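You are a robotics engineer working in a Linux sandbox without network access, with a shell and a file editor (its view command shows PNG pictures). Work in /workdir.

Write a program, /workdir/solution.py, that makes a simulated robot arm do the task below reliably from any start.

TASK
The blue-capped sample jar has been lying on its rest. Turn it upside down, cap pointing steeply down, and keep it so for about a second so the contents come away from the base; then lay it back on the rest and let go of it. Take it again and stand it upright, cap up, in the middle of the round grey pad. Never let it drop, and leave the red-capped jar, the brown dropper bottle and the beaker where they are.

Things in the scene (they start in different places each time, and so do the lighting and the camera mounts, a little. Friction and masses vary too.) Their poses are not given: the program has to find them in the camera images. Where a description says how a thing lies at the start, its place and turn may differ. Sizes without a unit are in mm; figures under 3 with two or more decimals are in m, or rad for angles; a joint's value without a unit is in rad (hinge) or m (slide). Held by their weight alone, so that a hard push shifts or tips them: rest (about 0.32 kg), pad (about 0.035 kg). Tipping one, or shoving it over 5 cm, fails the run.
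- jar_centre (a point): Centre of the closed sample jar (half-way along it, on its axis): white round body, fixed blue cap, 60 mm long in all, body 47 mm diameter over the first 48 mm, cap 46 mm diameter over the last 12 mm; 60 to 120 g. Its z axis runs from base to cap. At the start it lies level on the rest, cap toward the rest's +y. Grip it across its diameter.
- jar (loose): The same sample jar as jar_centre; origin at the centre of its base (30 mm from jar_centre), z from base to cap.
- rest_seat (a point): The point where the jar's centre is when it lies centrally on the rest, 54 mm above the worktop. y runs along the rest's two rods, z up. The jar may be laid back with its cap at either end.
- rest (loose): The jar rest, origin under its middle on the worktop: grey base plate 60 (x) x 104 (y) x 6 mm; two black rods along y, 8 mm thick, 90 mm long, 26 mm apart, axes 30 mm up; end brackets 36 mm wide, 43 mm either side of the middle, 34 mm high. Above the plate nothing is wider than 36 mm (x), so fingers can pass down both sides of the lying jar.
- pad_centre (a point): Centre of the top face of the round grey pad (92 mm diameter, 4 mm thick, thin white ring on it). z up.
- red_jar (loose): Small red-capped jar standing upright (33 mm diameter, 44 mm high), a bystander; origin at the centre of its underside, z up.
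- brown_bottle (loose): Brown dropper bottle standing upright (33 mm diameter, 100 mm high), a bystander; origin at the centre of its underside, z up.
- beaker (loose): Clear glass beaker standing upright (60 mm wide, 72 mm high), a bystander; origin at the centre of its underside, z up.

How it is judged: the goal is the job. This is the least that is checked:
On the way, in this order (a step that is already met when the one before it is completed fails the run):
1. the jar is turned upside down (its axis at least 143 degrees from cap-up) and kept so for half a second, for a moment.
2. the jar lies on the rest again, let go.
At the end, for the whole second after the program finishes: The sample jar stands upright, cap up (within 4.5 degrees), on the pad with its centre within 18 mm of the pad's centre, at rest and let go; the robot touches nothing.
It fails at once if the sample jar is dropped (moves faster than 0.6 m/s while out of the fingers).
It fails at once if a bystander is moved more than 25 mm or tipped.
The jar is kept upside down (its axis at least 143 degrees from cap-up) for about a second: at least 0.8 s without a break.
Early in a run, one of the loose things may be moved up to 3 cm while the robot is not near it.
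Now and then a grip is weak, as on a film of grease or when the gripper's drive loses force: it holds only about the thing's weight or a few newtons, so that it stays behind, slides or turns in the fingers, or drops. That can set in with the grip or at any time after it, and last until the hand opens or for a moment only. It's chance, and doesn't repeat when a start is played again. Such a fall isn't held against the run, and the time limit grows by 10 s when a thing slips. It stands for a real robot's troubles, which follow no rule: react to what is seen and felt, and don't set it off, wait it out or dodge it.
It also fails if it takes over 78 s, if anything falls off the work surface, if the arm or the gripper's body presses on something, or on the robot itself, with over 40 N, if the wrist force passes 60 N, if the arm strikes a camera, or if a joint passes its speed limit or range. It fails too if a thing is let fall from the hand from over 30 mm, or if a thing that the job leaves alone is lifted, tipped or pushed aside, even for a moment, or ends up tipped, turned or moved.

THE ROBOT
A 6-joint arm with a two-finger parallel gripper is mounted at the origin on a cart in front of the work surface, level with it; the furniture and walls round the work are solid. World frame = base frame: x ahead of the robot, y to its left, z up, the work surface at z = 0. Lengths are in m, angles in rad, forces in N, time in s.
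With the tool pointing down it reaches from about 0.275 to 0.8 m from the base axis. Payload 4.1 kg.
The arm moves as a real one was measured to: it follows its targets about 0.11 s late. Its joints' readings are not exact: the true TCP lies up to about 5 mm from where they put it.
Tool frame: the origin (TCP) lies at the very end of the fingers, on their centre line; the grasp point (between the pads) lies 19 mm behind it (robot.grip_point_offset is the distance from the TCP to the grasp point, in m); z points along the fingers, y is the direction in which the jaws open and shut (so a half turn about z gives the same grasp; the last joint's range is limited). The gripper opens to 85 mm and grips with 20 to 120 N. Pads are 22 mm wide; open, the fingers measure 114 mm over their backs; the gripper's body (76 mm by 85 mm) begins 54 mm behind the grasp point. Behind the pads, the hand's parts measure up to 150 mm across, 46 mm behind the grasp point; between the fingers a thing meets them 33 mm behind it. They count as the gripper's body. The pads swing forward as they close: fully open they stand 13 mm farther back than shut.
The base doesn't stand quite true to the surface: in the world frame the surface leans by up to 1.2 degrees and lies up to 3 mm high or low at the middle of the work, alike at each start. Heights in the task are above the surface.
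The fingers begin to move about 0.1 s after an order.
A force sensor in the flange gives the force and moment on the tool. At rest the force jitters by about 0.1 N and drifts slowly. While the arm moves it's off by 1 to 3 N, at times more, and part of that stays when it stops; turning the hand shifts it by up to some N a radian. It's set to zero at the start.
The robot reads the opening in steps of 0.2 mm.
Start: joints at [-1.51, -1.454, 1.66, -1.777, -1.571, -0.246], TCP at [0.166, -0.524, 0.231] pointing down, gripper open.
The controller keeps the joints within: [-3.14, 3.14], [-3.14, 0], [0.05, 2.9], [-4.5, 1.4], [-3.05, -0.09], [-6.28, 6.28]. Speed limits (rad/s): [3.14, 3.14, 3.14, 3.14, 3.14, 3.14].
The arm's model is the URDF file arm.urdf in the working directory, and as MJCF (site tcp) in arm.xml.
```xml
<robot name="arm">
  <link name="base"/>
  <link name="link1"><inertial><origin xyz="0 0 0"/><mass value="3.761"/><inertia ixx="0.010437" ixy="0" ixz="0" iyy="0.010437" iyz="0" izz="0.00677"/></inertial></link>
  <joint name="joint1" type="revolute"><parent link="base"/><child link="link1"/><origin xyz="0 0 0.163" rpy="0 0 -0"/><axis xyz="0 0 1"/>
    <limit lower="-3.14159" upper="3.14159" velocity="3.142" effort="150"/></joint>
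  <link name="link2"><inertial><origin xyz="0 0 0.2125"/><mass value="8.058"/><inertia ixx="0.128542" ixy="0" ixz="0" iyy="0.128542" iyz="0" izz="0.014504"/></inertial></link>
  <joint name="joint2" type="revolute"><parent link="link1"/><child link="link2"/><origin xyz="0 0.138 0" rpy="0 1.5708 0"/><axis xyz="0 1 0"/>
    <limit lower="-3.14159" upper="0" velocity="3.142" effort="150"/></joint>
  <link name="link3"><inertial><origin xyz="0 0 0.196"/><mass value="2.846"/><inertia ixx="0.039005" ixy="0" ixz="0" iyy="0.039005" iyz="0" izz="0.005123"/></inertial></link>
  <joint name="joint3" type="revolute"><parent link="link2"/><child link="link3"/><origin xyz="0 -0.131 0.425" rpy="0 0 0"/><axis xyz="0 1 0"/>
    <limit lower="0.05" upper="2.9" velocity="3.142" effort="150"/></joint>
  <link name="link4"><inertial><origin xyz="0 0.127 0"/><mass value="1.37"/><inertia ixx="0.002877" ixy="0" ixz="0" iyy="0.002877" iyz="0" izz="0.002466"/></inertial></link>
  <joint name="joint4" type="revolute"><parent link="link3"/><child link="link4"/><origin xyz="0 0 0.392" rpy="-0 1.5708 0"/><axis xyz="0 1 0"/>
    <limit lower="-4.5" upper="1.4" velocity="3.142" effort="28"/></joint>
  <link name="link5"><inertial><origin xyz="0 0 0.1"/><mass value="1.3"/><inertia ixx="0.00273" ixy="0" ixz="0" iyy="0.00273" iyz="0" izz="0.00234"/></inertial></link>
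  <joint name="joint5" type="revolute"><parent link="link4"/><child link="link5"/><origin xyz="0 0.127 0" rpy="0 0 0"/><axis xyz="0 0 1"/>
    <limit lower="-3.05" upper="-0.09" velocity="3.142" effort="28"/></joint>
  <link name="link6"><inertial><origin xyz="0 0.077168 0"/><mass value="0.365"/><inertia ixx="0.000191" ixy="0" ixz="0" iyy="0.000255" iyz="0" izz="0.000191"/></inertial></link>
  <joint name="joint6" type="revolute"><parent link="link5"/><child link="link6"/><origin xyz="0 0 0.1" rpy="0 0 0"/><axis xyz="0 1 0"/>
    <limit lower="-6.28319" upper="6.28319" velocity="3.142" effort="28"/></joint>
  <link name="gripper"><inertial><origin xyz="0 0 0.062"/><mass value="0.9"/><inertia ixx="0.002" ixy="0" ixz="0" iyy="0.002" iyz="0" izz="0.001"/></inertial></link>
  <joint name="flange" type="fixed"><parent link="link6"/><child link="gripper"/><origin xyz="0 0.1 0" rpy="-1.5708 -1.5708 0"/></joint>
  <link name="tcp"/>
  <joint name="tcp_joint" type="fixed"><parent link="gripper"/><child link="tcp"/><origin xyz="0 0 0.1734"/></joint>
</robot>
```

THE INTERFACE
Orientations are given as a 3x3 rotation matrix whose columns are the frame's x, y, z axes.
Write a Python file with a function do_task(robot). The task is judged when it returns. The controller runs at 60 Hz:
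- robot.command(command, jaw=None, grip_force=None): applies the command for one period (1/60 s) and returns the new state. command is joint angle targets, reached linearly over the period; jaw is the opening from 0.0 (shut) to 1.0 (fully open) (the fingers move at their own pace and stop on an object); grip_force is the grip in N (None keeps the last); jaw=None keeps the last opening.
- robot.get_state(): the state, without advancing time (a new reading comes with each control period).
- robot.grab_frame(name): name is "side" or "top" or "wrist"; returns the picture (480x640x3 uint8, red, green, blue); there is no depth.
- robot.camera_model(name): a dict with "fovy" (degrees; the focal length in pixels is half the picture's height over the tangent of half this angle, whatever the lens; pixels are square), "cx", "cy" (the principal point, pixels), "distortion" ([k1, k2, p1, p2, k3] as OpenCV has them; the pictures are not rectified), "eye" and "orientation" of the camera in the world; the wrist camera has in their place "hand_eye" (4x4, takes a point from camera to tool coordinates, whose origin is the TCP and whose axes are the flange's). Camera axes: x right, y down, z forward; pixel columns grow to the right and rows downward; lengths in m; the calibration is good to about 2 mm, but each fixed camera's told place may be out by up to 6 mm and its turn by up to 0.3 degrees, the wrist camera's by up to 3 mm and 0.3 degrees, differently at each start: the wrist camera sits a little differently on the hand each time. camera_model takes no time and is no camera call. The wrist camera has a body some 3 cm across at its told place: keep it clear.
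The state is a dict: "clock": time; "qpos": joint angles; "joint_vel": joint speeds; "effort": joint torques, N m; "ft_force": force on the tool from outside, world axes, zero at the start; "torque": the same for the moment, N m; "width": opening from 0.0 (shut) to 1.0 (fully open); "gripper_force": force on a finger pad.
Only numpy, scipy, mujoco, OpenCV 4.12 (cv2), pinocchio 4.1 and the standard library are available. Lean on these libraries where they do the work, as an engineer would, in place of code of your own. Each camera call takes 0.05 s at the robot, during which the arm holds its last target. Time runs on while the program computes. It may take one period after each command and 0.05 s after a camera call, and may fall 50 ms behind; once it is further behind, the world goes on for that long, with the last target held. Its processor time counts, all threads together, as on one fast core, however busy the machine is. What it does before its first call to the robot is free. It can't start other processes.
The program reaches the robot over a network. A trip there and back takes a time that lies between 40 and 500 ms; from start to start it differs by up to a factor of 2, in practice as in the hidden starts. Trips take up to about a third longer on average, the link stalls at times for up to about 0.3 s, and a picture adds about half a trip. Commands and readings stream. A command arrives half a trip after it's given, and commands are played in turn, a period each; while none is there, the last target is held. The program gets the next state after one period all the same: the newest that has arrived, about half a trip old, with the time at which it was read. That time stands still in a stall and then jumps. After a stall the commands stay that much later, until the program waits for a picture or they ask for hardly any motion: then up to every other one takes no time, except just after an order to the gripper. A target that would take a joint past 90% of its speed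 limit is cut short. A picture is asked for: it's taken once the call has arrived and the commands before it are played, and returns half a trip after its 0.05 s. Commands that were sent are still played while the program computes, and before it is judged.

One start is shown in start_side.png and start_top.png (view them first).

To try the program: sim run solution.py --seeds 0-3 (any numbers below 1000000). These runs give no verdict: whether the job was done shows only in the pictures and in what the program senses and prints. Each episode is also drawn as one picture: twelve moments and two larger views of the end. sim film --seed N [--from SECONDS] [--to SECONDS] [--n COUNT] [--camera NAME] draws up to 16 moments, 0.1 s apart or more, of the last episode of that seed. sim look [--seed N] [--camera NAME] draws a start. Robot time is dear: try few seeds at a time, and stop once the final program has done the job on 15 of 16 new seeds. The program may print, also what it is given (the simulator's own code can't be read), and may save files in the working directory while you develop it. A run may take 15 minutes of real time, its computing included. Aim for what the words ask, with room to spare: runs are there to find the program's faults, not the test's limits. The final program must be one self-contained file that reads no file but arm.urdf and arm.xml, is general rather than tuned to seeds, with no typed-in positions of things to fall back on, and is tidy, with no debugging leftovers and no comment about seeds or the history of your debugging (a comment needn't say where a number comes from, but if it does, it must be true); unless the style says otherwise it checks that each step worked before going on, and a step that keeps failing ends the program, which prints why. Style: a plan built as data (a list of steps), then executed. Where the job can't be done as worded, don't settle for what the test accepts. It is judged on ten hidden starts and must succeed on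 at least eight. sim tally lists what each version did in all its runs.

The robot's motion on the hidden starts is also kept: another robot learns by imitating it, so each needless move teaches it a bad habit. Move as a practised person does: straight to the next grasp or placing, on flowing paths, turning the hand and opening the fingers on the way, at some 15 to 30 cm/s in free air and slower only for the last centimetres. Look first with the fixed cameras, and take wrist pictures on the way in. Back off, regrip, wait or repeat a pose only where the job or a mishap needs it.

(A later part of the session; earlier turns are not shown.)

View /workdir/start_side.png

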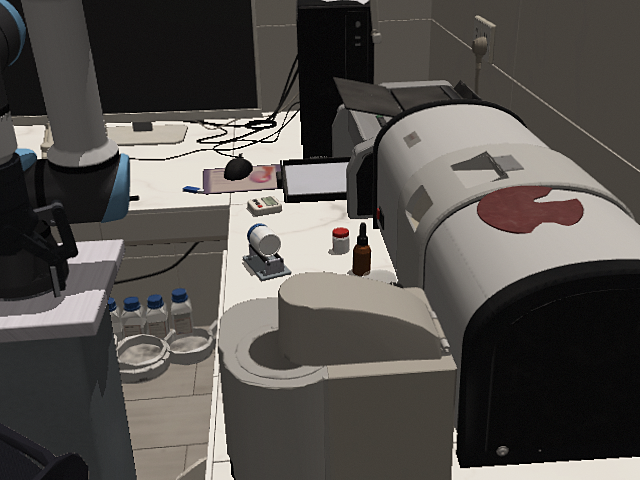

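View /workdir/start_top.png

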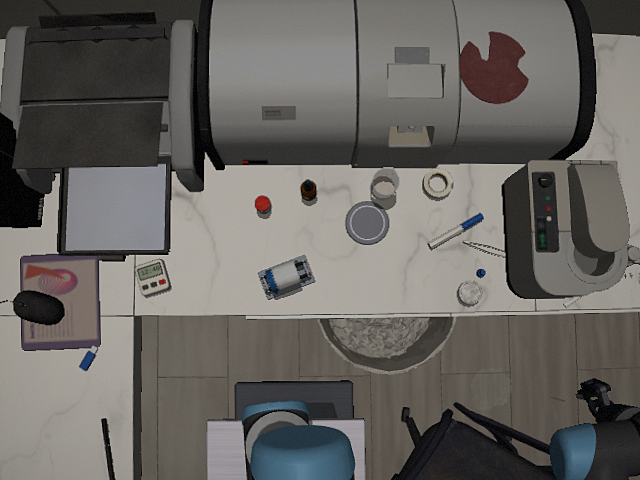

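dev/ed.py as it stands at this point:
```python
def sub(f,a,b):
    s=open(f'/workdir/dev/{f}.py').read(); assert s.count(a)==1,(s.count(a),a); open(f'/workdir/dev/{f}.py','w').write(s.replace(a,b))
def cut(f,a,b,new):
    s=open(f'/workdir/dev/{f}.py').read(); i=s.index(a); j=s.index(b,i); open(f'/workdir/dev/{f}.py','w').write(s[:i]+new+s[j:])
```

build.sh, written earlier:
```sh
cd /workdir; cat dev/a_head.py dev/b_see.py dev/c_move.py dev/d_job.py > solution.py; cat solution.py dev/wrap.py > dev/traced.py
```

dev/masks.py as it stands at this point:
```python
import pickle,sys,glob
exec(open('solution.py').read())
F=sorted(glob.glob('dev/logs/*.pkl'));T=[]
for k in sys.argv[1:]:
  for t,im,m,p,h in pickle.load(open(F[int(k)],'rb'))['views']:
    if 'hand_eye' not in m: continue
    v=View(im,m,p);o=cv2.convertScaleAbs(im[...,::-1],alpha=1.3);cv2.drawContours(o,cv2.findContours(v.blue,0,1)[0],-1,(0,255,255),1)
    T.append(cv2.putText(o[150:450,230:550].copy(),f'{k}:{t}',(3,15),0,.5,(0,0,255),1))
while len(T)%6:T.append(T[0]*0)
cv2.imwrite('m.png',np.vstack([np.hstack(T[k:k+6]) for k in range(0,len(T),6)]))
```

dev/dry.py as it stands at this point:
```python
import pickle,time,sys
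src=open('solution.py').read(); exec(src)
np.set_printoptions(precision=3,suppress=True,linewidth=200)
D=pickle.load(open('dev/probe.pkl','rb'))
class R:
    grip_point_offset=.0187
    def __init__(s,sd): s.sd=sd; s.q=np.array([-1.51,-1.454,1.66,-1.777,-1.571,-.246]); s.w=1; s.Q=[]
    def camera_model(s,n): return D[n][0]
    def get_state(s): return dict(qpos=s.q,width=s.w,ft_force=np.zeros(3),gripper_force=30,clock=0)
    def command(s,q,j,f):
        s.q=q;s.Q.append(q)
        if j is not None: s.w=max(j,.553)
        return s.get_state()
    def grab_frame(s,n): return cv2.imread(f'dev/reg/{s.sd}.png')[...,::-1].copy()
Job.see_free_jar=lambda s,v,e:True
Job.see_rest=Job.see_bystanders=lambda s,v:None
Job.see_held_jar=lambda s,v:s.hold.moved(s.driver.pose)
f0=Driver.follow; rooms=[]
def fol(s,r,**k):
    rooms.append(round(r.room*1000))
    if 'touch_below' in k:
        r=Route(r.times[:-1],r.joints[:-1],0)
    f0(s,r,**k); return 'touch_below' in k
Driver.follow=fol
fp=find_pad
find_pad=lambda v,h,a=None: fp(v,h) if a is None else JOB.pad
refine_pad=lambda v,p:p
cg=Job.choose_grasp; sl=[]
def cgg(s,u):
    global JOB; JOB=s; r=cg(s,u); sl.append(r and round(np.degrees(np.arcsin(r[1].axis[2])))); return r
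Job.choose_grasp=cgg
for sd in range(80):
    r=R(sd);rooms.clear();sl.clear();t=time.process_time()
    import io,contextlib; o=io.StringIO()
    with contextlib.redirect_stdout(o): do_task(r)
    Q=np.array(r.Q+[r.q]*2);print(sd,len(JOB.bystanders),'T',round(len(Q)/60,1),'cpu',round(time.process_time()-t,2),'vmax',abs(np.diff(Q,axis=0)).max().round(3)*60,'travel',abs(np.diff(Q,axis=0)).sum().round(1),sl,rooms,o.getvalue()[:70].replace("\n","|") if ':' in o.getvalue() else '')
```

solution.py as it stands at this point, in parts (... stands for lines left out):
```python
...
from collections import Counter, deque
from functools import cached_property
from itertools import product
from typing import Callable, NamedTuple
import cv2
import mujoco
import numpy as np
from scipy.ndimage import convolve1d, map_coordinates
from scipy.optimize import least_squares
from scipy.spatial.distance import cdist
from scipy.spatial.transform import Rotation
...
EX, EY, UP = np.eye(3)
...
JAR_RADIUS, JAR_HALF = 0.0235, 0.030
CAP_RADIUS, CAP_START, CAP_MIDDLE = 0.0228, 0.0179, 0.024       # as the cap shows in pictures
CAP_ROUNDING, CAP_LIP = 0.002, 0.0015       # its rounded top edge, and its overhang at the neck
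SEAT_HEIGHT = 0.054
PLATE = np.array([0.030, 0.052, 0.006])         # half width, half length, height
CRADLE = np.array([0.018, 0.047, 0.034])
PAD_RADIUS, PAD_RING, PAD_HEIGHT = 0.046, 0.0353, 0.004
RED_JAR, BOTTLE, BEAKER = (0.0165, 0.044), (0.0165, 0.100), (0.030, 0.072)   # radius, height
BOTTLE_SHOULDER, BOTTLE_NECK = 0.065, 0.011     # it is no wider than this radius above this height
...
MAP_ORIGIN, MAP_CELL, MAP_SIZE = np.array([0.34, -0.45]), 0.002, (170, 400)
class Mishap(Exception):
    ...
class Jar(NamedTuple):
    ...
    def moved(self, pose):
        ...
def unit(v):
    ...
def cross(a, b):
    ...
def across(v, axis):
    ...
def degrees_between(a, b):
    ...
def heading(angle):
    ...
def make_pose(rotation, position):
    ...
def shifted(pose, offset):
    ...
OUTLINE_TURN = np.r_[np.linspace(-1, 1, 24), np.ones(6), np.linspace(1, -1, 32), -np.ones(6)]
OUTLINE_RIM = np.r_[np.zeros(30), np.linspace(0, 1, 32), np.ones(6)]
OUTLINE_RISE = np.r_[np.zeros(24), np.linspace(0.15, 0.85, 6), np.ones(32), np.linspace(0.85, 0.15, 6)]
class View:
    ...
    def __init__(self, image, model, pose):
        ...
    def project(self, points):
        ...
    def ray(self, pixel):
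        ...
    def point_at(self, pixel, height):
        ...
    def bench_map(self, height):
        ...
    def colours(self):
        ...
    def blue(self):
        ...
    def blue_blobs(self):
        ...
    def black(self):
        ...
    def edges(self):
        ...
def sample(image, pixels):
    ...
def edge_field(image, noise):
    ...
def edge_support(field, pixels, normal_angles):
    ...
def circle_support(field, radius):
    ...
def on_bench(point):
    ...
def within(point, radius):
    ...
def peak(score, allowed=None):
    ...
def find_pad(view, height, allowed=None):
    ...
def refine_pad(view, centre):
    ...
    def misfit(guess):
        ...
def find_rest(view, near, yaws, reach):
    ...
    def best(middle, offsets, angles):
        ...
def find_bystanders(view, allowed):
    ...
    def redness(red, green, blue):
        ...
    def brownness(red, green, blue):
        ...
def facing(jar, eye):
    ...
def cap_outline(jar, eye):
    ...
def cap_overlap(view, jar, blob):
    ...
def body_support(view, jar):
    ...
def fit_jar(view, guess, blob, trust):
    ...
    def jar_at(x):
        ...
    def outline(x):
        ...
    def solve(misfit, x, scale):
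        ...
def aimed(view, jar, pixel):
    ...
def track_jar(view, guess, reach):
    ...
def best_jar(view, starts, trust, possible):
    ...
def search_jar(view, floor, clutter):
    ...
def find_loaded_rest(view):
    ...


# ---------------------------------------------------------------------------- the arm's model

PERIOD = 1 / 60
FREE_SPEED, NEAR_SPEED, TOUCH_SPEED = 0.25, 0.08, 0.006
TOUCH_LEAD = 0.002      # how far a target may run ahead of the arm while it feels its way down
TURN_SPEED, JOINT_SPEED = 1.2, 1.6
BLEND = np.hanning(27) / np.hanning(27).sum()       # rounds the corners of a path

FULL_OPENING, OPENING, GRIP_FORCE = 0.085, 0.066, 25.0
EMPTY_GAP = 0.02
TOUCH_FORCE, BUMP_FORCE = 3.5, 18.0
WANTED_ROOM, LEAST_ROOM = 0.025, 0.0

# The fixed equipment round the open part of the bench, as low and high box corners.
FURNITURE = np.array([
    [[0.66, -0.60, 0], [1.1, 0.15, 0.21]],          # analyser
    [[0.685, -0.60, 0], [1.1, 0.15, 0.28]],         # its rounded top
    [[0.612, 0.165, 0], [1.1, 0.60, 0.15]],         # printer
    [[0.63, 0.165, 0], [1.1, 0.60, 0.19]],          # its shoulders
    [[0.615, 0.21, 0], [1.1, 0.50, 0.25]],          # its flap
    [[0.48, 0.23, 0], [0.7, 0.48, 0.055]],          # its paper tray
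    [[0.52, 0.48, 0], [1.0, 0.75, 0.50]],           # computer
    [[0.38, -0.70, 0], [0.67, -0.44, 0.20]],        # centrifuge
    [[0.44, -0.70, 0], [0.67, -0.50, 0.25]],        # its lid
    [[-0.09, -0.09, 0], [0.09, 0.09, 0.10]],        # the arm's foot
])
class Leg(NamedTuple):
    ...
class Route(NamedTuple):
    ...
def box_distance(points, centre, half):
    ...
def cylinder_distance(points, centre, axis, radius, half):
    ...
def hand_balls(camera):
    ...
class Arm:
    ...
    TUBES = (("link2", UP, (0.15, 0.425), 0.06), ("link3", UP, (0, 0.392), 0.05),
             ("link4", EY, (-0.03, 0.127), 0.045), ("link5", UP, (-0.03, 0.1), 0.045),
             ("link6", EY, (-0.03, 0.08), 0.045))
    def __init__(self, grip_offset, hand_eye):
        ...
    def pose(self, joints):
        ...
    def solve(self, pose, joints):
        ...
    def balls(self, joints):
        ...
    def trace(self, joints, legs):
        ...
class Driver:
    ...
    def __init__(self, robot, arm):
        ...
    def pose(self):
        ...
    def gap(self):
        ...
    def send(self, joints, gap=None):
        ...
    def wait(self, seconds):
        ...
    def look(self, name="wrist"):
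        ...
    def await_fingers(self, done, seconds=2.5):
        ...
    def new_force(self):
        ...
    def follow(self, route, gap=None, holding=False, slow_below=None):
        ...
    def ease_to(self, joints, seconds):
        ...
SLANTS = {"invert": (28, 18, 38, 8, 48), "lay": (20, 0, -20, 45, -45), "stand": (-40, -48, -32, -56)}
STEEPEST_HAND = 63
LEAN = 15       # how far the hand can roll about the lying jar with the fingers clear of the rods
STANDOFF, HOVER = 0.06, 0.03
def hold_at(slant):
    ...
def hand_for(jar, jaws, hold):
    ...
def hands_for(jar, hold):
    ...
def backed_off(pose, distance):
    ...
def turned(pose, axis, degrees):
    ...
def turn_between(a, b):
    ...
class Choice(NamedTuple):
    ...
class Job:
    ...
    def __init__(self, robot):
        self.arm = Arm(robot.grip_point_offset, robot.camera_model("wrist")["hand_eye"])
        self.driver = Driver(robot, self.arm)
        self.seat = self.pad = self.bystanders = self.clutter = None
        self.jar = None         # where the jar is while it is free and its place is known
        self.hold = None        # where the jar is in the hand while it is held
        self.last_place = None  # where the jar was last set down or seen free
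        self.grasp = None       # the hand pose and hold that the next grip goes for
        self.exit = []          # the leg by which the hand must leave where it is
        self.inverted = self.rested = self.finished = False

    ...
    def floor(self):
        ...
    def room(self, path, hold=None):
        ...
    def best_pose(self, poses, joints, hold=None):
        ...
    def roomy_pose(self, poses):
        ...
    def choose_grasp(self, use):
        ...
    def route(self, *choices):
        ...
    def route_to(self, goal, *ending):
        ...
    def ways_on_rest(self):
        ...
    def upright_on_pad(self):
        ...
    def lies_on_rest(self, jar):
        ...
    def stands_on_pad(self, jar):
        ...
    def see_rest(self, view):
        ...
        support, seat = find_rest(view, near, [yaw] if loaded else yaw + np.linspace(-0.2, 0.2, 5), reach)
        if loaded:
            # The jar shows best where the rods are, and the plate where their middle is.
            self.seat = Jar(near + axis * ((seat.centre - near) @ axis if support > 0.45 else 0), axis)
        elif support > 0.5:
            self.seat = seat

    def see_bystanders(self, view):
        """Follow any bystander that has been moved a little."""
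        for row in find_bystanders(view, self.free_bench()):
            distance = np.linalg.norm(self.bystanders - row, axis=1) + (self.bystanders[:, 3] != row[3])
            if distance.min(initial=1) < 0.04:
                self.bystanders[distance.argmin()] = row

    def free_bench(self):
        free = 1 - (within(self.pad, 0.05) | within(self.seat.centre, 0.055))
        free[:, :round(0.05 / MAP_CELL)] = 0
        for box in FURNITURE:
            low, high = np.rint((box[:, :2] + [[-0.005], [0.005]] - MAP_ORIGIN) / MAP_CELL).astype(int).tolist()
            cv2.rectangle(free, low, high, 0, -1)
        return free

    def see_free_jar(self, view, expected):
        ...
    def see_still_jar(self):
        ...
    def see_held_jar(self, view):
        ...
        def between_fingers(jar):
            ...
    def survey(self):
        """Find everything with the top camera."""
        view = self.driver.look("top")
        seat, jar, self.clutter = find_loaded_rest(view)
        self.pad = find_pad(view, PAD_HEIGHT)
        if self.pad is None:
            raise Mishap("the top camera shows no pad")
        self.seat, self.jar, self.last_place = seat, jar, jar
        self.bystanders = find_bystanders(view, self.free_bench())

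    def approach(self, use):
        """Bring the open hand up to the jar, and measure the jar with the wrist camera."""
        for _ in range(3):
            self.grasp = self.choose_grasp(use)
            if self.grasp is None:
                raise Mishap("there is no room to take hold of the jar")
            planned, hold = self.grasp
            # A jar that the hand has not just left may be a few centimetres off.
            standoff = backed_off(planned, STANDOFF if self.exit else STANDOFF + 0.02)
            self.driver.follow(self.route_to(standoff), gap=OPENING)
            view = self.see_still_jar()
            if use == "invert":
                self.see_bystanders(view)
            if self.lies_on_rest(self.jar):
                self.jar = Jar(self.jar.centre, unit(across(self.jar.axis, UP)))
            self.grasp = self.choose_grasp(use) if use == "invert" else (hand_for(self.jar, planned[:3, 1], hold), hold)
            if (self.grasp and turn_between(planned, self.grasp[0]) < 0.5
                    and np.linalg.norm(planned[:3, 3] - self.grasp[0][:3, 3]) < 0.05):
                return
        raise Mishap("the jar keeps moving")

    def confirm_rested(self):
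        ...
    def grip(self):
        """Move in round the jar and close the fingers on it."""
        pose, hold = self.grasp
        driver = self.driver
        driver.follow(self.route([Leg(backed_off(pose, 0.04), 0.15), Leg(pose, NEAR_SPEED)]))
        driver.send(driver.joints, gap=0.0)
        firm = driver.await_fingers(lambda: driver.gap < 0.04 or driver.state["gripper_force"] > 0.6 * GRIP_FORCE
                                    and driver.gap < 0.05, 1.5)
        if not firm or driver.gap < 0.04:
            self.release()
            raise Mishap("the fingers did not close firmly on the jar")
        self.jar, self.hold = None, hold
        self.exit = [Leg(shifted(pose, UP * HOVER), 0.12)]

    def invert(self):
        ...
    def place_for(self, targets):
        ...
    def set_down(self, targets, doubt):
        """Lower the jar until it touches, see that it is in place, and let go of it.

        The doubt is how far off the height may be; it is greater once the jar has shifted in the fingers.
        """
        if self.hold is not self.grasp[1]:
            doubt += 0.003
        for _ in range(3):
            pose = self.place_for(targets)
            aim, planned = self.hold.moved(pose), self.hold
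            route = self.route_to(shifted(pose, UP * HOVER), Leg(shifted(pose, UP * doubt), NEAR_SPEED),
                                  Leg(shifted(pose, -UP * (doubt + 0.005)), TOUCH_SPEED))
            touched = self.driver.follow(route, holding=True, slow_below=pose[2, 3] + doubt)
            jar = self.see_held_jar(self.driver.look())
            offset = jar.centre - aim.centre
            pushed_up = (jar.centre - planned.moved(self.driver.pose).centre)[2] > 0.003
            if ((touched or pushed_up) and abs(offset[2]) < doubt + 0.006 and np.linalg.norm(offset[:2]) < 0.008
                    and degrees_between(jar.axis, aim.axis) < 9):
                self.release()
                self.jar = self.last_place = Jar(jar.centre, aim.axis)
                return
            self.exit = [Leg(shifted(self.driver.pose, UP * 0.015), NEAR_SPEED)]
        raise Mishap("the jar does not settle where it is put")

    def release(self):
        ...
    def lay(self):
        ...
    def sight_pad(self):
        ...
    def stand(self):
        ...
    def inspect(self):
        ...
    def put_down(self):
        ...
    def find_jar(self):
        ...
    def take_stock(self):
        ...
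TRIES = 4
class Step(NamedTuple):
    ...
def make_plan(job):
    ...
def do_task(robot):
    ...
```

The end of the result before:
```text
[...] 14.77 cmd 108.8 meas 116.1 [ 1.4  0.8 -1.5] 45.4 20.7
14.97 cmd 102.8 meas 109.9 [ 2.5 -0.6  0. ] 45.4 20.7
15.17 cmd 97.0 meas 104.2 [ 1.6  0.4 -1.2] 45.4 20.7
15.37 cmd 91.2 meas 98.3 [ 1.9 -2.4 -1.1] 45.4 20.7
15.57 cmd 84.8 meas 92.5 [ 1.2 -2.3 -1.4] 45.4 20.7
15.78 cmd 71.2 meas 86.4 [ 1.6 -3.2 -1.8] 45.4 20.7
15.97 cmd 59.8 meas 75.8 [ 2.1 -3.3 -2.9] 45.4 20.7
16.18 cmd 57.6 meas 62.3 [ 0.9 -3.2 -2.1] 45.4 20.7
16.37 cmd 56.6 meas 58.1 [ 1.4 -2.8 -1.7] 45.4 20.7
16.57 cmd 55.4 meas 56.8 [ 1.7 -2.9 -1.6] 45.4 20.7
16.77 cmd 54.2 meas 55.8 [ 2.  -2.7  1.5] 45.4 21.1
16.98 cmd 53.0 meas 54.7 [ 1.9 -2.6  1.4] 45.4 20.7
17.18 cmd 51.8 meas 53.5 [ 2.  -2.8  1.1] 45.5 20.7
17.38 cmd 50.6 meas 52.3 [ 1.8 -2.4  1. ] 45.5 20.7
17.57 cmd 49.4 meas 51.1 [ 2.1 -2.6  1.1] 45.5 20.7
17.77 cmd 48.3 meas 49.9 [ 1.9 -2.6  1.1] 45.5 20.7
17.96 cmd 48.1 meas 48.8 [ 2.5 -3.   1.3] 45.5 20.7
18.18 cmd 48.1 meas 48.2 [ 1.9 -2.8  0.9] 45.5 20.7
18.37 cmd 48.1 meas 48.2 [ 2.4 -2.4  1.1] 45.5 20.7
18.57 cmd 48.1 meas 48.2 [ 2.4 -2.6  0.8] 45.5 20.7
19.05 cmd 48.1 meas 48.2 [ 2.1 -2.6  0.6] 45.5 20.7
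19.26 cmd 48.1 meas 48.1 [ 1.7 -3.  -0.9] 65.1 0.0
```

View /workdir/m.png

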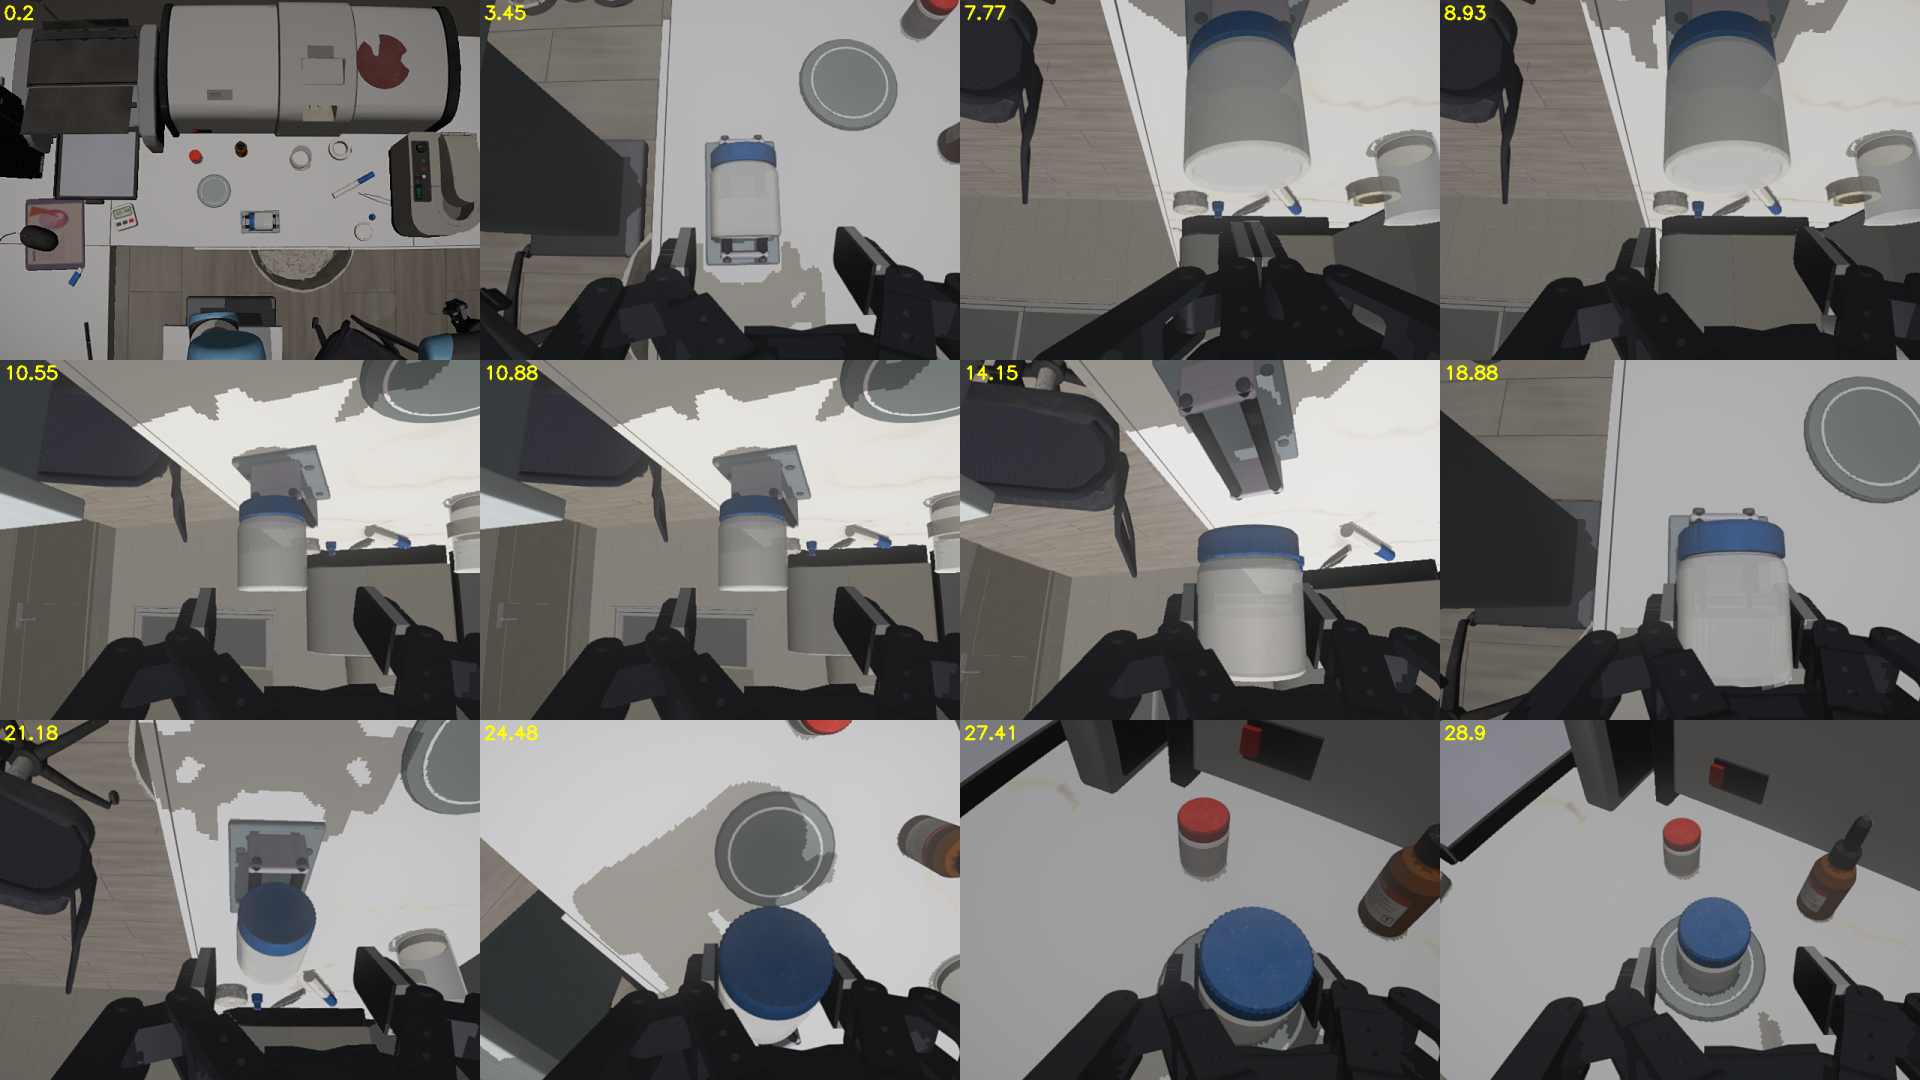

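```bash
cd /workdir; cat > dev/ft.py <<'E'
import pickle,sys,glob,re,time
exec(open('solution.py').read())
A=Arm(.0187,np.eye(4))
for k,f in enumerate(sorted(glob.glob('dev/logs/*.pkl'))):
  L=pickle.load(open(f,'rb'));T=L['ticks'];F=T[:,13:16]
  N=np.array([F[max(i-1,0):i+1].mean(0)-np.median(F[max(i-29,0):max(i-17,1)],axis=0) for i in range(len(F))]);z=np.array([A.pose(r[7:13])[2,3] for r in T])
  ts=[float(e.split()[0]) for e in L['ev'] if 'touch True' in e];m=np.ones(len(T),bool);r=[]
  for t in ts:
    m&=~((T[:,0]>t-.3)&(T[:,0]<t+1.2));i=np.searchsorted(T[:,0],t);w=(T[:,0]>t-2)&(T[:,0]<t-.3)&(z<z[i]+.022);r.append(round(N[w,2].max(initial=0),1))
  print(k,r,round(np.linalg.norm(N[m],axis=1).max(),1),'stall',np.diff(T[:,0]).max().round(2))
E
python dev/ft.py | sed 's/np.float64//g'
cd dev; python - <<'E'
from ed import *
sub('c_move','0.066, 25.0','0.066, 20.0')
sub('c_move','3.5, 18.0','5.5, 18.0')
sub('c_move','TURN_SPEED, JOINT_SPEED = 1.2, 1.6','TURN_SPEED, JOINT_SPEED = 1.35, 1.8')
cut('d_job','    def see_bystanders','    def free_bench','''    def correct_survey(self, view):
        """Shift what the top camera saw to agree with the wrist camera, and follow a moved bystander."""
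        error = (self.seat.centre - self.surveyed_seat.centre)[:2]
        self.surveyed_seat = None
        if np.linalg.norm(error) < 0.014:
            self.pad[:2] += error
            self.bystanders[:, :2] += error
        for row in find_bystanders(view, self.free_bench()):
            column, line = view.project(np.append(row[:2], row[3] / 2))[0]
            in_full_sight = 90 < column < 550 and 70 < line < 310
            distance = np.linalg.norm(self.bystanders - row, axis=1) + (self.bystanders[:, 3] != row[3])
            if in_full_sight and 0.015 < distance.min(initial=1) < 0.04:
                self.bystanders[distance.argmin()] = row

''')
sub('d_job','''        self.jar = None         # where''','''        self.surveyed_seat = None   # as the top camera saw it, until the wrist camera has seen it too
        self.jar = None         # where''')
sub('d_job','self.seat, self.jar, self.last_place = seat, jar, jar','self.seat = self.surveyed_seat = seat\n        self.jar = self.last_place = jar')
cut('d_job','            if use == "invert":\n                self.see_by','            if (self.grasp and','''            if self.lies_on_rest(self.jar):
                self.jar = Jar(self.jar.centre, unit(across(self.jar.axis, UP)))
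            self.grasp = hand_for(self.jar, planned[:3, 1], hold), hold
            if self.surveyed_seat is not None:
                self.correct_survey(view)
                self.grasp = self.choose_grasp(use)
''')
sub('d_job','Leg(backed_off(pose, 0.04), 0.15), Leg(pose, NEAR_SPEED)','Leg(backed_off(pose, 0.045), 0.18), Leg(backed_off(pose, 0.025), 0.15),\n                                  Leg(pose, NEAR_SPEED)')
sub('d_job','''            if ((touched or pushed_up) and abs(offset[2]) < doubt + 0.006 and np.linalg.norm(offset[:2]) < 0.008
                    and degrees_between(jar.axis, aim.axis) < 9):''','''            in_place = (-0.012 < offset[2] < doubt + 0.003 and np.linalg.norm(offset[:2]) < 0.008
                        and degrees_between(jar.axis, aim.axis) < 9)
            if (touched or pushed_up) and in_place:''')
sub('d_job','''UP * 0.015), NEAR_SPEED)]
''','''UP * 0.015), NEAR_SPEED)]
            doubt += 0.002
''')
sub('d_job','UP * HOVER), 0.12)]','UP * HOVER), 0.15)]')
E
sh build.sh; cd ..; sed -i 's/Job.see_rest=Job.see_bystanders=/Job.see_rest=Job.correct_survey=/; s/touch_below/slow_below/g' dev/dry.py; python dev/dry.py | awk '{print}' | grep -E ':|[[ ][0-9][],]' ; sed -n '/^# -* the job/,$p' solution.py
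```

```text
0 [(0.0), (0.7)] 5.1 stall 0.36
1 [(0.4), (0.8), (1.3)] 5.3 stall 0.51
2 [(0.5), (0.3)] 3.7 stall 0.29
3 [(0.4), (0.6)] 4.6 stall 0.32
4 [(0.2), (0.8)] 4.3 stall 0.48
5 [(0.5), (0.5)] 5.2 stall 0.42
6 [(1.0), (0.7)] 4.9 stall 0.48
7 [(0.0), (1.3)] 4.2 stall 0.29
8 [(2.4), (1.3)] 15.7 stall 0.27
9 [] 5.9 stall 0.58
10 [(0.0), (0.9)] 5.8 stall 0.47
11 [(0.0), (1.0)] 7.0 stall 0.71
12 [(0.2)] 4.4 stall 0.49
13 [(0.7), (0.0), (48.5)] 4.5 stall 0.22
11 4 T 16.0 cpu 0.76 vmax 1.44 travel 21.9 [28, 28, -40, -40] [60, 22, 22, 20, 20, 8, 8, 48, 36] 
14 4 T 15.9 cpu 0.75 vmax 1.7999999999999998 travel 27.4 [8, 8, -40, -40] [38, 25, 25, 21, 21, 22, 22, 24, 28] 
15 4 T 15.8 cpu 0.91 vmax 1.5599999999999998 travel 21.4 [28, 28, -40, -40] [44, 8, 8, 6, 7, 13, 13, 67, 36] 
23 4 T 16.5 cpu 0.59 vmax 1.44 travel 20.4 [28, 28, -32, -32] [55, 36, 25, 25, 12, 5, 5, 37, 36] 
41 4 T 16.0 cpu 0.99 vmax 1.7999999999999998 travel 24.5 [8, 8, -40, -40] [30, 15, 15, 13, 12, 9, 9, 38, 36] 
45 4 T 15.5 cpu 0.8 vmax 1.7999999999999998 travel 25.2 [8, 8, -40, -40] [55, 20, 20, 16, 19, 24, 24, 60, 36] 
50 4 T 15.6 cpu 1.03 vmax 1.7999999999999998 travel 24.7 [8, 8, -40, -40] [50, 17, 17, 8, 12, 17, 17, 48, 36] 
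68 4 T 17.4 cpu 0.88 vmax 1.5599999999999998 travel 23.7 [28, 28, -40, -40] [51, 33, 23, 27, 23, 6, 6, 46, 36] 
69 4 T 17.0 cpu 1.17 vmax 1.6199999999999999 travel 27.7 [28, 28, -40, -40] [40, 32, 27, 27, 30, 27, 25, 6, 10] 
74 4 T 15.9 cpu 0.91 vmax 1.7999999999999998 travel 22.7 [18, 18, -32, -32] [31, 20, 20, 20, 21, 8, 8, 30, 35] 
77 4 T 15.3 cpu 0.87 vmax 1.38 travel 19.5 [28, 28, -32, -32] [66, 36, 25, 25, 36, 5, 5, 9, 11] 
78 4 T 17.3 cpu 1.28 vmax 1.7999999999999998 travel 27.8 [8, 8, -40, -40] [31, 25, 25, 20, 20, 15, 15, 28, 27] 
# ---------------------------------------------------------------------------- the job

# Slants of the fingers to try for each use of a grasp, the favourite first: degrees from square
# to the jar's axis, positive with the fingertips toward the cap.
SLANTS = {"invert": (28, 18, 38, 8, 48), "lay": (20, 0, -20, 45, -45), "stand": (-40, -48, -32, -56)}
STEEPEST_HAND = 63
LEAN = 15       # how far the hand can roll about the lying jar with the fingers clear of the rods
STANDOFF, HOVER = 0.06, 0.03


def hold_at(slant):
    """The jar in the hand's frame: cap on the camera's side, its near end clear of the palm."""
    axis = EX * np.cos(np.radians(slant)) + UP * np.sin(np.radians(slant))
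    return Jar(0.004 * UP + 0.013 * axis[2] * axis, axis)


def hand_for(jar, jaws, hold):
    """The hand pose that puts a held jar at a pose, with the jaws closing along a direction."""
    jaws = unit(across(jaws, jar.axis))
    rotation = (np.column_stack([jar.axis, jaws, cross(jar.axis, jaws)])
                @ np.array([hold.axis, EY, cross(hold.axis, EY)]))
    return make_pose(rotation, jar.centre - rotation @ hold.centre)


def hands_for(jar, hold):
    """The poses from above in which the hand can have a jar that is set down."""
    if abs(jar.axis[2]) > 0.8:
        ways = map(heading, np.radians(np.arange(0, 360, 20)))
    else:
        level = unit(cross(jar.axis, UP))
        ways = [sign * (level + UP * np.tan(np.radians(lean))) for sign in (1, -1) for lean in (0, LEAN, -LEAN)]
    poses = [hand_for(jar, jaws, hold) for jaws in ways]
    return [pose for pose in poses if degrees_between(pose[:3, 2], -UP) < STEEPEST_HAND]


def backed_off(pose, distance):
    return shifted(pose, -distance * pose[:3, 2])


def turned(pose, axis, degrees):
    return make_pose(Rotation.from_rotvec(axis * np.radians(degrees)).as_matrix() @ pose[:3, :3], pose[:3, 3])


def turn_between(a, b):
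    return np.arccos(np.clip((np.sum(a[:3, :3] * b[:3, :3]) - 1) / 2, -1, 1))


class Choice(NamedTuple):
    cost: float
    room: float
    pose: np.ndarray
    joints: np.ndarray


class Job:
    """What is known about the scene, and the steps that a plan is made of."""

    def __init__(self, robot):
        self.arm = Arm(robot.grip_point_offset, robot.camera_model("wrist")["hand_eye"])
        self.driver = Driver(robot, self.arm)
        self.seat = self.pad = self.bystanders = self.clutter = None
        self.surveyed_seat = None   # as the top camera saw it, until the wrist camera has seen it too
        self.jar = None         # where the jar is while it is free and its place is known
        self.hold = None        # where the jar is in the hand while it is held
        self.last_place = None  # where the jar was last set down or seen free
        self.grasp = None       # the hand pose and hold that the next grip goes for
        self.exit = []          # the leg by which the hand must leave where it is
        self.inverted = self.rested = self.finished = False

    # ------------------------------------------------------------------ room to move

    @property
    def floor(self):
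        return self.seat.centre[2] - SEAT_HEIGHT

    def room(self, path, hold=None):
        """The clearance at each row of joint angles. Gaps to what the hand works on count fourfold."""
        poses, hand, links = map(np.array, zip(*map(self.arm.balls, path)))
        points = np.concatenate([hand, links], axis=1)
        radii = np.concatenate([self.arm.hand[:, 3], self.arm.links[:, 3]])
        frame = np.column_stack([cross(self.seat.axis, UP), self.seat.axis, UP])
        at_rest = (points - self.seat.centre + UP * SEAT_HEIGHT) @ frame
        near = [points[..., 2] - self.floor, box_distance(at_rest, 0, PLATE), box_distance(at_rest, 0, CRADLE)]
        if hold is None and self.jar is not None:
            near.append(cylinder_distance(points, *self.jar, JAR_RADIUS, JAR_HALF))
        gaps = [4 * (np.min(near, axis=0) - radii).min(axis=1)]

        own = self.arm.in_reach_of_hand
        reach = self.arm.hand[:, 3:] + self.arm.links[own, 3]
        gaps.append([(cdist(h, l[own]) - reach).min() for h, l in zip(hand, links)])

        if hold is not None:
            ends = np.array([hold.centre + s * hold.axis for s in (-0.014, 0.014)])
            points = np.concatenate([points, ends @ poses[:, :3, :3].transpose(0, 2, 1) + poses[:, None, :3, 3]], axis=1)
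            radii = np.append(radii, [0.027, 0.027])
        far = [box_distance(points, (low + high) / 2, (high - low) / 2) for low, high in FURNITURE]
        for x, y, *size in self.bystanders:
            parts = [(BOTTLE[0], BOTTLE_SHOULDER), (BOTTLE_NECK, BOTTLE[1])] if tuple(size) == BOTTLE else [size]
            far += [cylinder_distance(points, np.array([x, y, self.floor]), UP, *part) for part in parts]
        return np.min(gaps + [(np.min(far, axis=0) - radii).min(axis=1)], axis=0)

    def best_pose(self, poses, joints, hold=None):
        """Of some hand poses, the one with room round it that takes the least turning; or None."""
        start, best = self.arm.pose(joints), None
        efforts = [turn_between(start, pose) + abs(pose[2, 1]) for pose in poses]
        for effort, pose in sorted(zip(efforts, poses), key=lambda pair: pair[0]):
            if best is not None and (effort >= best.cost or effort > min(efforts) + 2.0):
                break
            there = self.arm.solve(pose, joints)
            away = None if there is None else self.arm.solve(backed_off(pose, 0.04), there)
            if away is not None:
                room = self.room([there, away], hold).min()
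                cost = effort + 90 * max(WANTED_ROOM - room, 0)
                if room > LEAST_ROOM and (best is None or cost < best.cost):
                    best = Choice(cost, room, pose, there)
        return best

    def roomy_pose(self, poses):
        """The first of some hand poses with room enough round it, or else the roomiest."""
        rooms = []
        for pose in poses:
            joints = self.arm.solve(pose, self.driver.joints)
            rooms.append(-1 if joints is None else self.room([joints], self.hold)[0])
            if rooms[-1] > WANTED_ROOM:
                break
        return poses[np.argmax(rooms)]

    def choose_grasp(self, use):
        """The (hand pose, hold) that suits a use of the jar best; None if there is none."""
        options = []
        targets = [self.upright_on_pad()] if use == "stand" else self.ways_on_rest()
        for rank, slant in enumerate(SLANTS[use]):
            hold = hold_at(slant)
            pick = self.best_pose(hands_for(self.jar, hold), self.driver.joints)
            place = pick and self.best_pose([p for t in targets for p in hands_for(t, hold)], pick.joints, hold)
            if place:
                options.append((pick.cost + place.cost + 0.2 * rank, pick.pose, hold))
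                if min(pick.room, place.room) > WANTED_ROOM - 0.005:
                    break
        return min(options, key=lambda option: option[0])[1:] if options else None

    def route(self, *choices):
        """Of some lists of legs, the first that leaves room enough, or else the roomiest."""
        best, least = None, LEAST_ROOM
        for legs in choices:
            traced = self.arm.trace(self.driver.joints, self.exit + legs)
            if traced is not None:
                room = self.room(traced[1], self.hold)
                least = min(LEAST_ROOM, room[0]) - 0.003
                if best is None or room.min() > best.room + 0.002:
                    best = Route(*traced, room.min())
                if best.room >= min(WANTED_ROOM, room[0], room[-1]) - 0.003:
                    break
        if best is None or best.room < least:
            raise Mishap("there is no clear way for the arm")
        self.exit = []
        return best

    def route_to(self, goal, *ending):
        """A route to a pose and on along some legs: straight if it can be, else over the top."""
        start = self.exit[-1].pose if self.exit else self.driver.pose
        ways = [[]]
        for height, inward in ((0.13, 0), (0.17, 0), (0.17, 0.05), (0.22, 0), (0.22, 0.07)):
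            ways.append([Leg(shifted(pose, UP * (height - pose[2, 3]) - EX * inward))
                         for pose in (start, goal) if pose[2, 3] < height])
        return self.route(*(way + [Leg(goal), *ending] for way in ways))

    # ------------------------------------------------------------------ what is where

    def ways_on_rest(self):
        return [self.seat, Jar(self.seat.centre, -self.seat.axis)]

    def upright_on_pad(self):
        return Jar(self.pad + UP * JAR_HALF, UP)

    def lies_on_rest(self, jar):
        offset = jar.centre - self.seat.centre
        return (abs(jar.axis @ self.seat.axis) > np.cos(np.radians(9)) and abs(offset @ self.seat.axis) < 0.013
                and np.linalg.norm(across(offset, self.seat.axis)) < 0.010)

    def stands_on_pad(self, jar):
        offset = jar.centre - self.upright_on_pad().centre
        return degrees_between(jar.axis, UP) < 12 and np.linalg.norm(offset[:2]) < 0.013 and abs(offset[2]) < 0.012

    def see_rest(self, view):
        """Bring the rest's place up to date, from the jar as well if that lies on it."""
        jar, near, axis, reach = self.jar, self.seat.centre, self.seat.axis, 0.021
        if degrees_between(unit(view.eye - near), UP) > 35:
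            return
        loaded = abs(jar.centre[2] - near[2]) < 0.013 and abs(jar.axis[2]) < 0.12 and np.linalg.norm(jar.centre - near) < 0.045
        if loaded:
            near, axis, reach = jar.centre, unit(across(jar.axis, UP)), 0.015
        yaw = np.arctan2(axis[1], axis[0])
        support, seat = find_rest(view, near, [yaw] if loaded else yaw + np.linspace(-0.2, 0.2, 5), reach)
        if loaded:
            # The jar shows best where the rods are, and the plate where their middle is.
            self.seat = Jar(near + axis * ((seat.centre - near) @ axis if support > 0.45 else 0), axis)
        elif support > 0.5:
            self.seat = seat

    def correct_survey(self, view):
        """Shift what the top camera saw to agree with the wrist camera, and follow a moved bystander."""
        error = (self.seat.centre - self.surveyed_seat.centre)[:2]
        self.surveyed_seat = None
        if np.linalg.norm(error) < 0.014:
            self.pad[:2] += error
            self.bystanders[:, :2] += error
        for row in find_bystanders(view, self.free_bench()):
            column, line = view.project(np.append(row[:2], row[3] / 2))[0]
            in_full_sight = 90 < column < 550 and 70 < line < 310
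            distance = np.linalg.norm(self.bystanders - row, axis=1) + (self.bystanders[:, 3] != row[3])
            if in_full_sight and 0.015 < distance.min(initial=1) < 0.04:
                self.bystanders[distance.argmin()] = row

    def free_bench(self):
        free = 1 - (within(self.pad, 0.05) | within(self.seat.centre, 0.055))
        free[:, :round(0.05 / MAP_CELL)] = 0
        for box in FURNITURE:
            low, high = np.rint((box[:, :2] + [[-0.005], [0.005]] - MAP_ORIGIN) / MAP_CELL).astype(int).tolist()
            cv2.rectangle(free, low, high, 0, -1)
        return free

    def see_free_jar(self, view, expected):
        """Measure the jar where it is expected, or else search the picture. True if it is seen."""
        self.jar = track_jar(view, expected, 0.05) or search_jar(view, self.floor, self.clutter)
        if self.jar is not None:
            self.last_place = self.jar
        return self.jar is not None

    def see_still_jar(self):
        """Measure the jar with the wrist camera. Off the rest it may roll, so look until it stops."""
        before = None
        for _ in range(8):
            view = self.driver.look()
            if not self.see_free_jar(view, self.jar):
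                raise Mishap("the jar is not where it was expected")
            self.see_rest(view)
            if self.lies_on_rest(self.jar) or (before and np.linalg.norm(self.jar.centre - before.centre) < 0.002):
                return view
            before = self.jar
        raise Mishap("the jar keeps rolling")

    def see_held_jar(self, view):
        """Measure how the jar sits in the fingers, and return its pose in the world."""
        hand = self.driver.pose
        to_hand = np.linalg.inv(hand)

        def between_fingers(jar):
            centre, axis = jar.moved(to_hand)
            return np.linalg.norm(centre) < 0.045 and abs(centre[1]) < 0.007 and abs(axis[1]) < 0.2

        jar = track_jar(view, self.hold.moved(hand), 0.03)
        if jar is None or not between_fingers(jar):
            starts = [(aimed(view, hold_at(slant).moved(hand), pixel), blob)
                      for slant in range(-180, 180, 15) for pixel, blob in view.blue_blobs[:2]]
            jar = best_jar(view, starts, 0.5, between_fingers)
        if jar is None:
            # The cap may only be out of sight: the fingers tell.
            if self.driver.await_fingers(lambda: self.driver.gap < EMPTY_GAP, 0.5):
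                raise Mishap("the jar slipped out of the fingers")
            return self.hold.moved(hand)
        centre, axis = jar.moved(to_hand)
        # The jaws centre the jar, so a sideways offset is an error in the camera's place.
        self.arm.camera[1, 3] -= centre[1]
        seen = Jar(across(centre, EY), unit(across(axis, EY)))
        if np.linalg.norm(seen.centre - self.hold.centre) > 0.003 or degrees_between(seen.axis, self.hold.axis) > 4:
            self.hold = seen
        return self.hold.moved(hand)

    # ------------------------------------------------------------------ steps

    def survey(self):
        """Find everything with the top camera."""
        view = self.driver.look("top")
        seat, jar, self.clutter = find_loaded_rest(view)
        self.pad = find_pad(view, PAD_HEIGHT)
        if self.pad is None:
            raise Mishap("the top camera shows no pad")
        self.seat = self.surveyed_seat = seat
        self.jar = self.last_place = jar
        self.bystanders = find_bystanders(view, self.free_bench())

    def approach(self, use):
        """Bring the open hand up to the jar, and measure the jar with the wrist camera."""
        for _ in range(3):
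            self.grasp = self.choose_grasp(use)
            if self.grasp is None:
                raise Mishap("there is no room to take hold of the jar")
            planned, hold = self.grasp
            # A jar that the hand has not just left may be a few centimetres off.
            standoff = backed_off(planned, STANDOFF if self.exit else STANDOFF + 0.02)
            self.driver.follow(self.route_to(standoff), gap=OPENING)
            view = self.see_still_jar()
            if self.lies_on_rest(self.jar):
                self.jar = Jar(self.jar.centre, unit(across(self.jar.axis, UP)))
            self.grasp = hand_for(self.jar, planned[:3, 1], hold), hold
            if self.surveyed_seat is not None:
                self.correct_survey(view)
                self.grasp = self.choose_grasp(use)
            if (self.grasp and turn_between(planned, self.grasp[0]) < 0.5
                    and np.linalg.norm(planned[:3, 3] - self.grasp[0][:3, 3]) < 0.05):
                return
        raise Mishap("the jar keeps moving")

    def confirm_rested(self):
        if not self.lies_on_rest(self.jar):
            raise Mishap("the jar did not come to lie on the rest")
        self.rested = True

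    def grip(self):
        """Move in round the jar and close the fingers on it."""
        pose, hold = self.grasp
        driver = self.driver
        driver.follow(self.route([Leg(backed_off(pose, 0.045), 0.18), Leg(backed_off(pose, 0.025), 0.15),
                                  Leg(pose, NEAR_SPEED)]))
        driver.send(driver.joints, gap=0.0)
        firm = driver.await_fingers(lambda: driver.gap < 0.04 or driver.state["gripper_force"] > 0.6 * GRIP_FORCE
                                    and driver.gap < 0.05, 1.5)
        if not firm or driver.gap < 0.04:
            self.release()
            raise Mishap("the fingers did not close firmly on the jar")
        self.jar, self.hold = None, hold
        self.exit = [Leg(shifted(pose, UP * HOVER), 0.15)]

    def invert(self):
        """Lift the jar over the rest, turn its cap down and keep it so."""
        for _ in range(2):
            level = unit(across(self.driver.pose[:3, 1], UP))
            ways = []
            for tilt, yaw, height, inward in ((10, 0, 0.06, 0), (10, 0, 0.10, 0), (10, 25, 0.08, 0.02), (18, 0, 0.10, 0.04),
                                              (10, 45, 0.12, 0.04), (18, -25, 0.12, 0.04), (10, 0, 0.18, 0.06), (20, 45, 0.18, 0.06)):
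                axis = cross(UP, level) * np.sin(np.radians(tilt)) - UP * np.cos(np.radians(tilt))
                pose = hand_for(Jar(self.seat.centre + UP * height - EX * inward, axis), level, self.hold)
                ways.append(turned(pose, UP, yaw))
            self.driver.follow(self.route_to(self.roomy_pose(ways)), holding=True)
            self.driver.wait(0.4)
            if degrees_between(self.see_held_jar(self.driver.look()).axis, UP) > 152:
                self.inverted = True
                return
        raise Mishap("the jar turns in the fingers")

    def place_for(self, targets):
        """The best hand pose for setting the held jar down at one of some poses."""
        place = self.best_pose([p for t in targets for p in hands_for(t, self.hold)], self.driver.joints, self.hold)
        if place is None:
            raise Mishap("the jar cannot be set down the way it is held")
        return place.pose

    def set_down(self, targets, doubt):
        """Lower the jar until it touches, see that it is in place, and let go of it.

        The doubt is how far off the height may be; it is greater once the jar has shifted in the fingers.
        """
        if self.hold is not self.grasp[1]:
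            doubt += 0.003
        for _ in range(3):
            pose = self.place_for(targets)
            aim, planned = self.hold.moved(pose), self.hold
            route = self.route_to(shifted(pose, UP * HOVER), Leg(shifted(pose, UP * doubt), NEAR_SPEED),
                                  Leg(shifted(pose, -UP * (doubt + 0.005)), TOUCH_SPEED))
            touched = self.driver.follow(route, holding=True, slow_below=pose[2, 3] + doubt)
            jar = self.see_held_jar(self.driver.look())
            offset = jar.centre - aim.centre
            pushed_up = (jar.centre - planned.moved(self.driver.pose).centre)[2] > 0.003
            in_place = (-0.012 < offset[2] < doubt + 0.003 and np.linalg.norm(offset[:2]) < 0.008
                        and degrees_between(jar.axis, aim.axis) < 9)
            if (touched or pushed_up) and in_place:
                self.release()
                self.jar = self.last_place = Jar(jar.centre, aim.axis)
                return
            self.exit = [Leg(shifted(self.driver.pose, UP * 0.015), NEAR_SPEED)]
            doubt += 0.002
        raise Mishap("the jar does not settle where it is put")

    def release(self):
        self.driver.send(self.driver.joints, gap=OPENING)
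        if not self.driver.await_fingers(lambda: self.driver.gap > OPENING - 0.012):
            raise Mishap("the fingers do not open")
        self.hold = None
        self.exit = [Leg(backed_off(self.driver.pose, 0.03), 0.15)]

    def lay(self):
        self.set_down(self.ways_on_rest(), doubt=0.003)

    def sight_pad(self):
        """Carry the jar over the pad, and measure both before the jar comes to hide the pad."""
        jaws = unit(across(self.place_for([self.upright_on_pad()])[:3, 1], UP))
        ahead = cross(UP, jaws)
        straight_down = make_pose(np.column_stack([ahead, jaws, -UP]), self.pad)
        ways = []
        for height, tilt, inward in product((0.125, 0.165), (-10, 10, 30), (0, 0.04)):
            pose = shifted(turned(straight_down, jaws, tilt), UP * height - EX * inward)
            eye = (pose @ self.arm.camera)[:3, 3] - self.pad + EX * inward
            # The pad shows best just beyond the held jar, nearly in line with the fingers.
            ways.append(shifted(pose, -ahead * (eye @ ahead + eye[2] * np.tan(np.radians(tilt - 6)))))
        self.driver.follow(self.route_to(self.roomy_pose(ways)), holding=True)
        view = self.driver.look()
        self.see_held_jar(view)
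        pad = find_pad(view, self.floor + PAD_HEIGHT, within(self.pad, 0.055))
        if pad is None:
            raise Mishap("the pad is not where it was")
        self.pad = refine_pad(view, pad)

    def stand(self):
        self.set_down([self.upright_on_pad()], doubt=0.006)

    def inspect(self):
        """Draw the hand away and see that the jar stands on the pad."""
        if self.exit:
            self.driver.follow(self.route_to(shifted(backed_off(self.driver.pose, STANDOFF), UP * 0.02)))
        if not (self.see_free_jar(self.driver.look(), self.jar) and self.stands_on_pad(self.jar)):
            raise Mishap("the jar does not stand in the middle of the pad")
        self.finished = True

    def put_down(self):
        """Set the jar down any way it will go, so that it can be taken afresh."""
        self.see_held_jar(self.driver.look())
        if abs(self.hold.axis[2]) < np.sin(np.radians(STEEPEST_HAND - 3)):
            self.lay()
        else:
            self.set_down([Jar(self.pad + UP * JAR_HALF, sign * UP) for sign in (1, -1)], doubt=0.008)

    def find_jar(self):
        """Look for a lost jar from where the hand is, then from above the bench."""
        self.driver.send(self.driver.joints, gap=OPENING)
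        self.driver.await_fingers(lambda: self.driver.gap > OPENING - 0.012)
        last = self.driver.pose[1, 3]
        for side in (None, last, last - 0.2, last + 0.2):
            if side is not None:
                lookout = make_pose(np.column_stack([EY, EX, -UP]), [0.36, np.clip(side, -0.3, 0.25) - 0.04, 0.28])
                self.driver.follow(self.route_to(turned(lookout, EY, -20)))
            for camera in ("wrist", "top")[:2 if side == last else 1]:
                view = self.driver.look(camera)
                if self.see_free_jar(view, self.last_place):
                    if camera == "wrist":
                        self.see_rest(view)
                    return
        raise Mishap("the jar is nowhere to be seen")

    def take_stock(self):
        """After a mishap, note whether the jar is still in the hand."""
        if self.hold is not None and self.driver.gap < EMPTY_GAP:
            self.hold = self.jar = None


# ---------------------------------------------------------------------------- the plan

TRIES = 4


class Step(NamedTuple):
    action: Callable
    arguments: tuple = ()


def make_plan(job):
    """The steps that come next, as far as they can be known."""
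    if job.seat is None:
        return [Step(job.survey)]
    if job.hold is not None:
        return [Step(job.put_down)]
    if job.jar is None:
        return [Step(job.find_jar)]
    if job.rested and job.stands_on_pad(job.jar):
        return [Step(job.inspect)]

    plan = []
    must_lay = job.inverted and not job.rested
    if not job.lies_on_rest(job.jar) and (must_lay or not job.choose_grasp("stand" if job.rested else "invert")):
        plan += [Step(job.approach, ("lay",)), Step(job.grip), Step(job.lay)]
    if not job.inverted:
        plan += [Step(job.approach, ("invert",)), Step(job.grip), Step(job.invert), Step(job.lay)]
    plan += [Step(job.approach, ("stand",))]
    if not job.rested:
        plan += [Step(job.confirm_rested)]
    return plan + [Step(job.grip), Step(job.sight_pad), Step(job.stand), Step(job.inspect)]


def do_task(robot):
    job, failures = Job(robot), Counter()
    while not job.finished:
        for action, arguments in make_plan(job):
            try:
                action(*arguments)
            except Mishap as mishap:
                failures[action.__name__] += 1
                print(f"{action.__name__}: {mishap}")
                if failures[action.__name__] >= TRIES:
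                    print(f"Giving up: {action.__name__} failed {TRIES} times.")
                    return
                job.take_stock()
                break
    print("The jar has been inverted and rested, and stands on the pad.")
```

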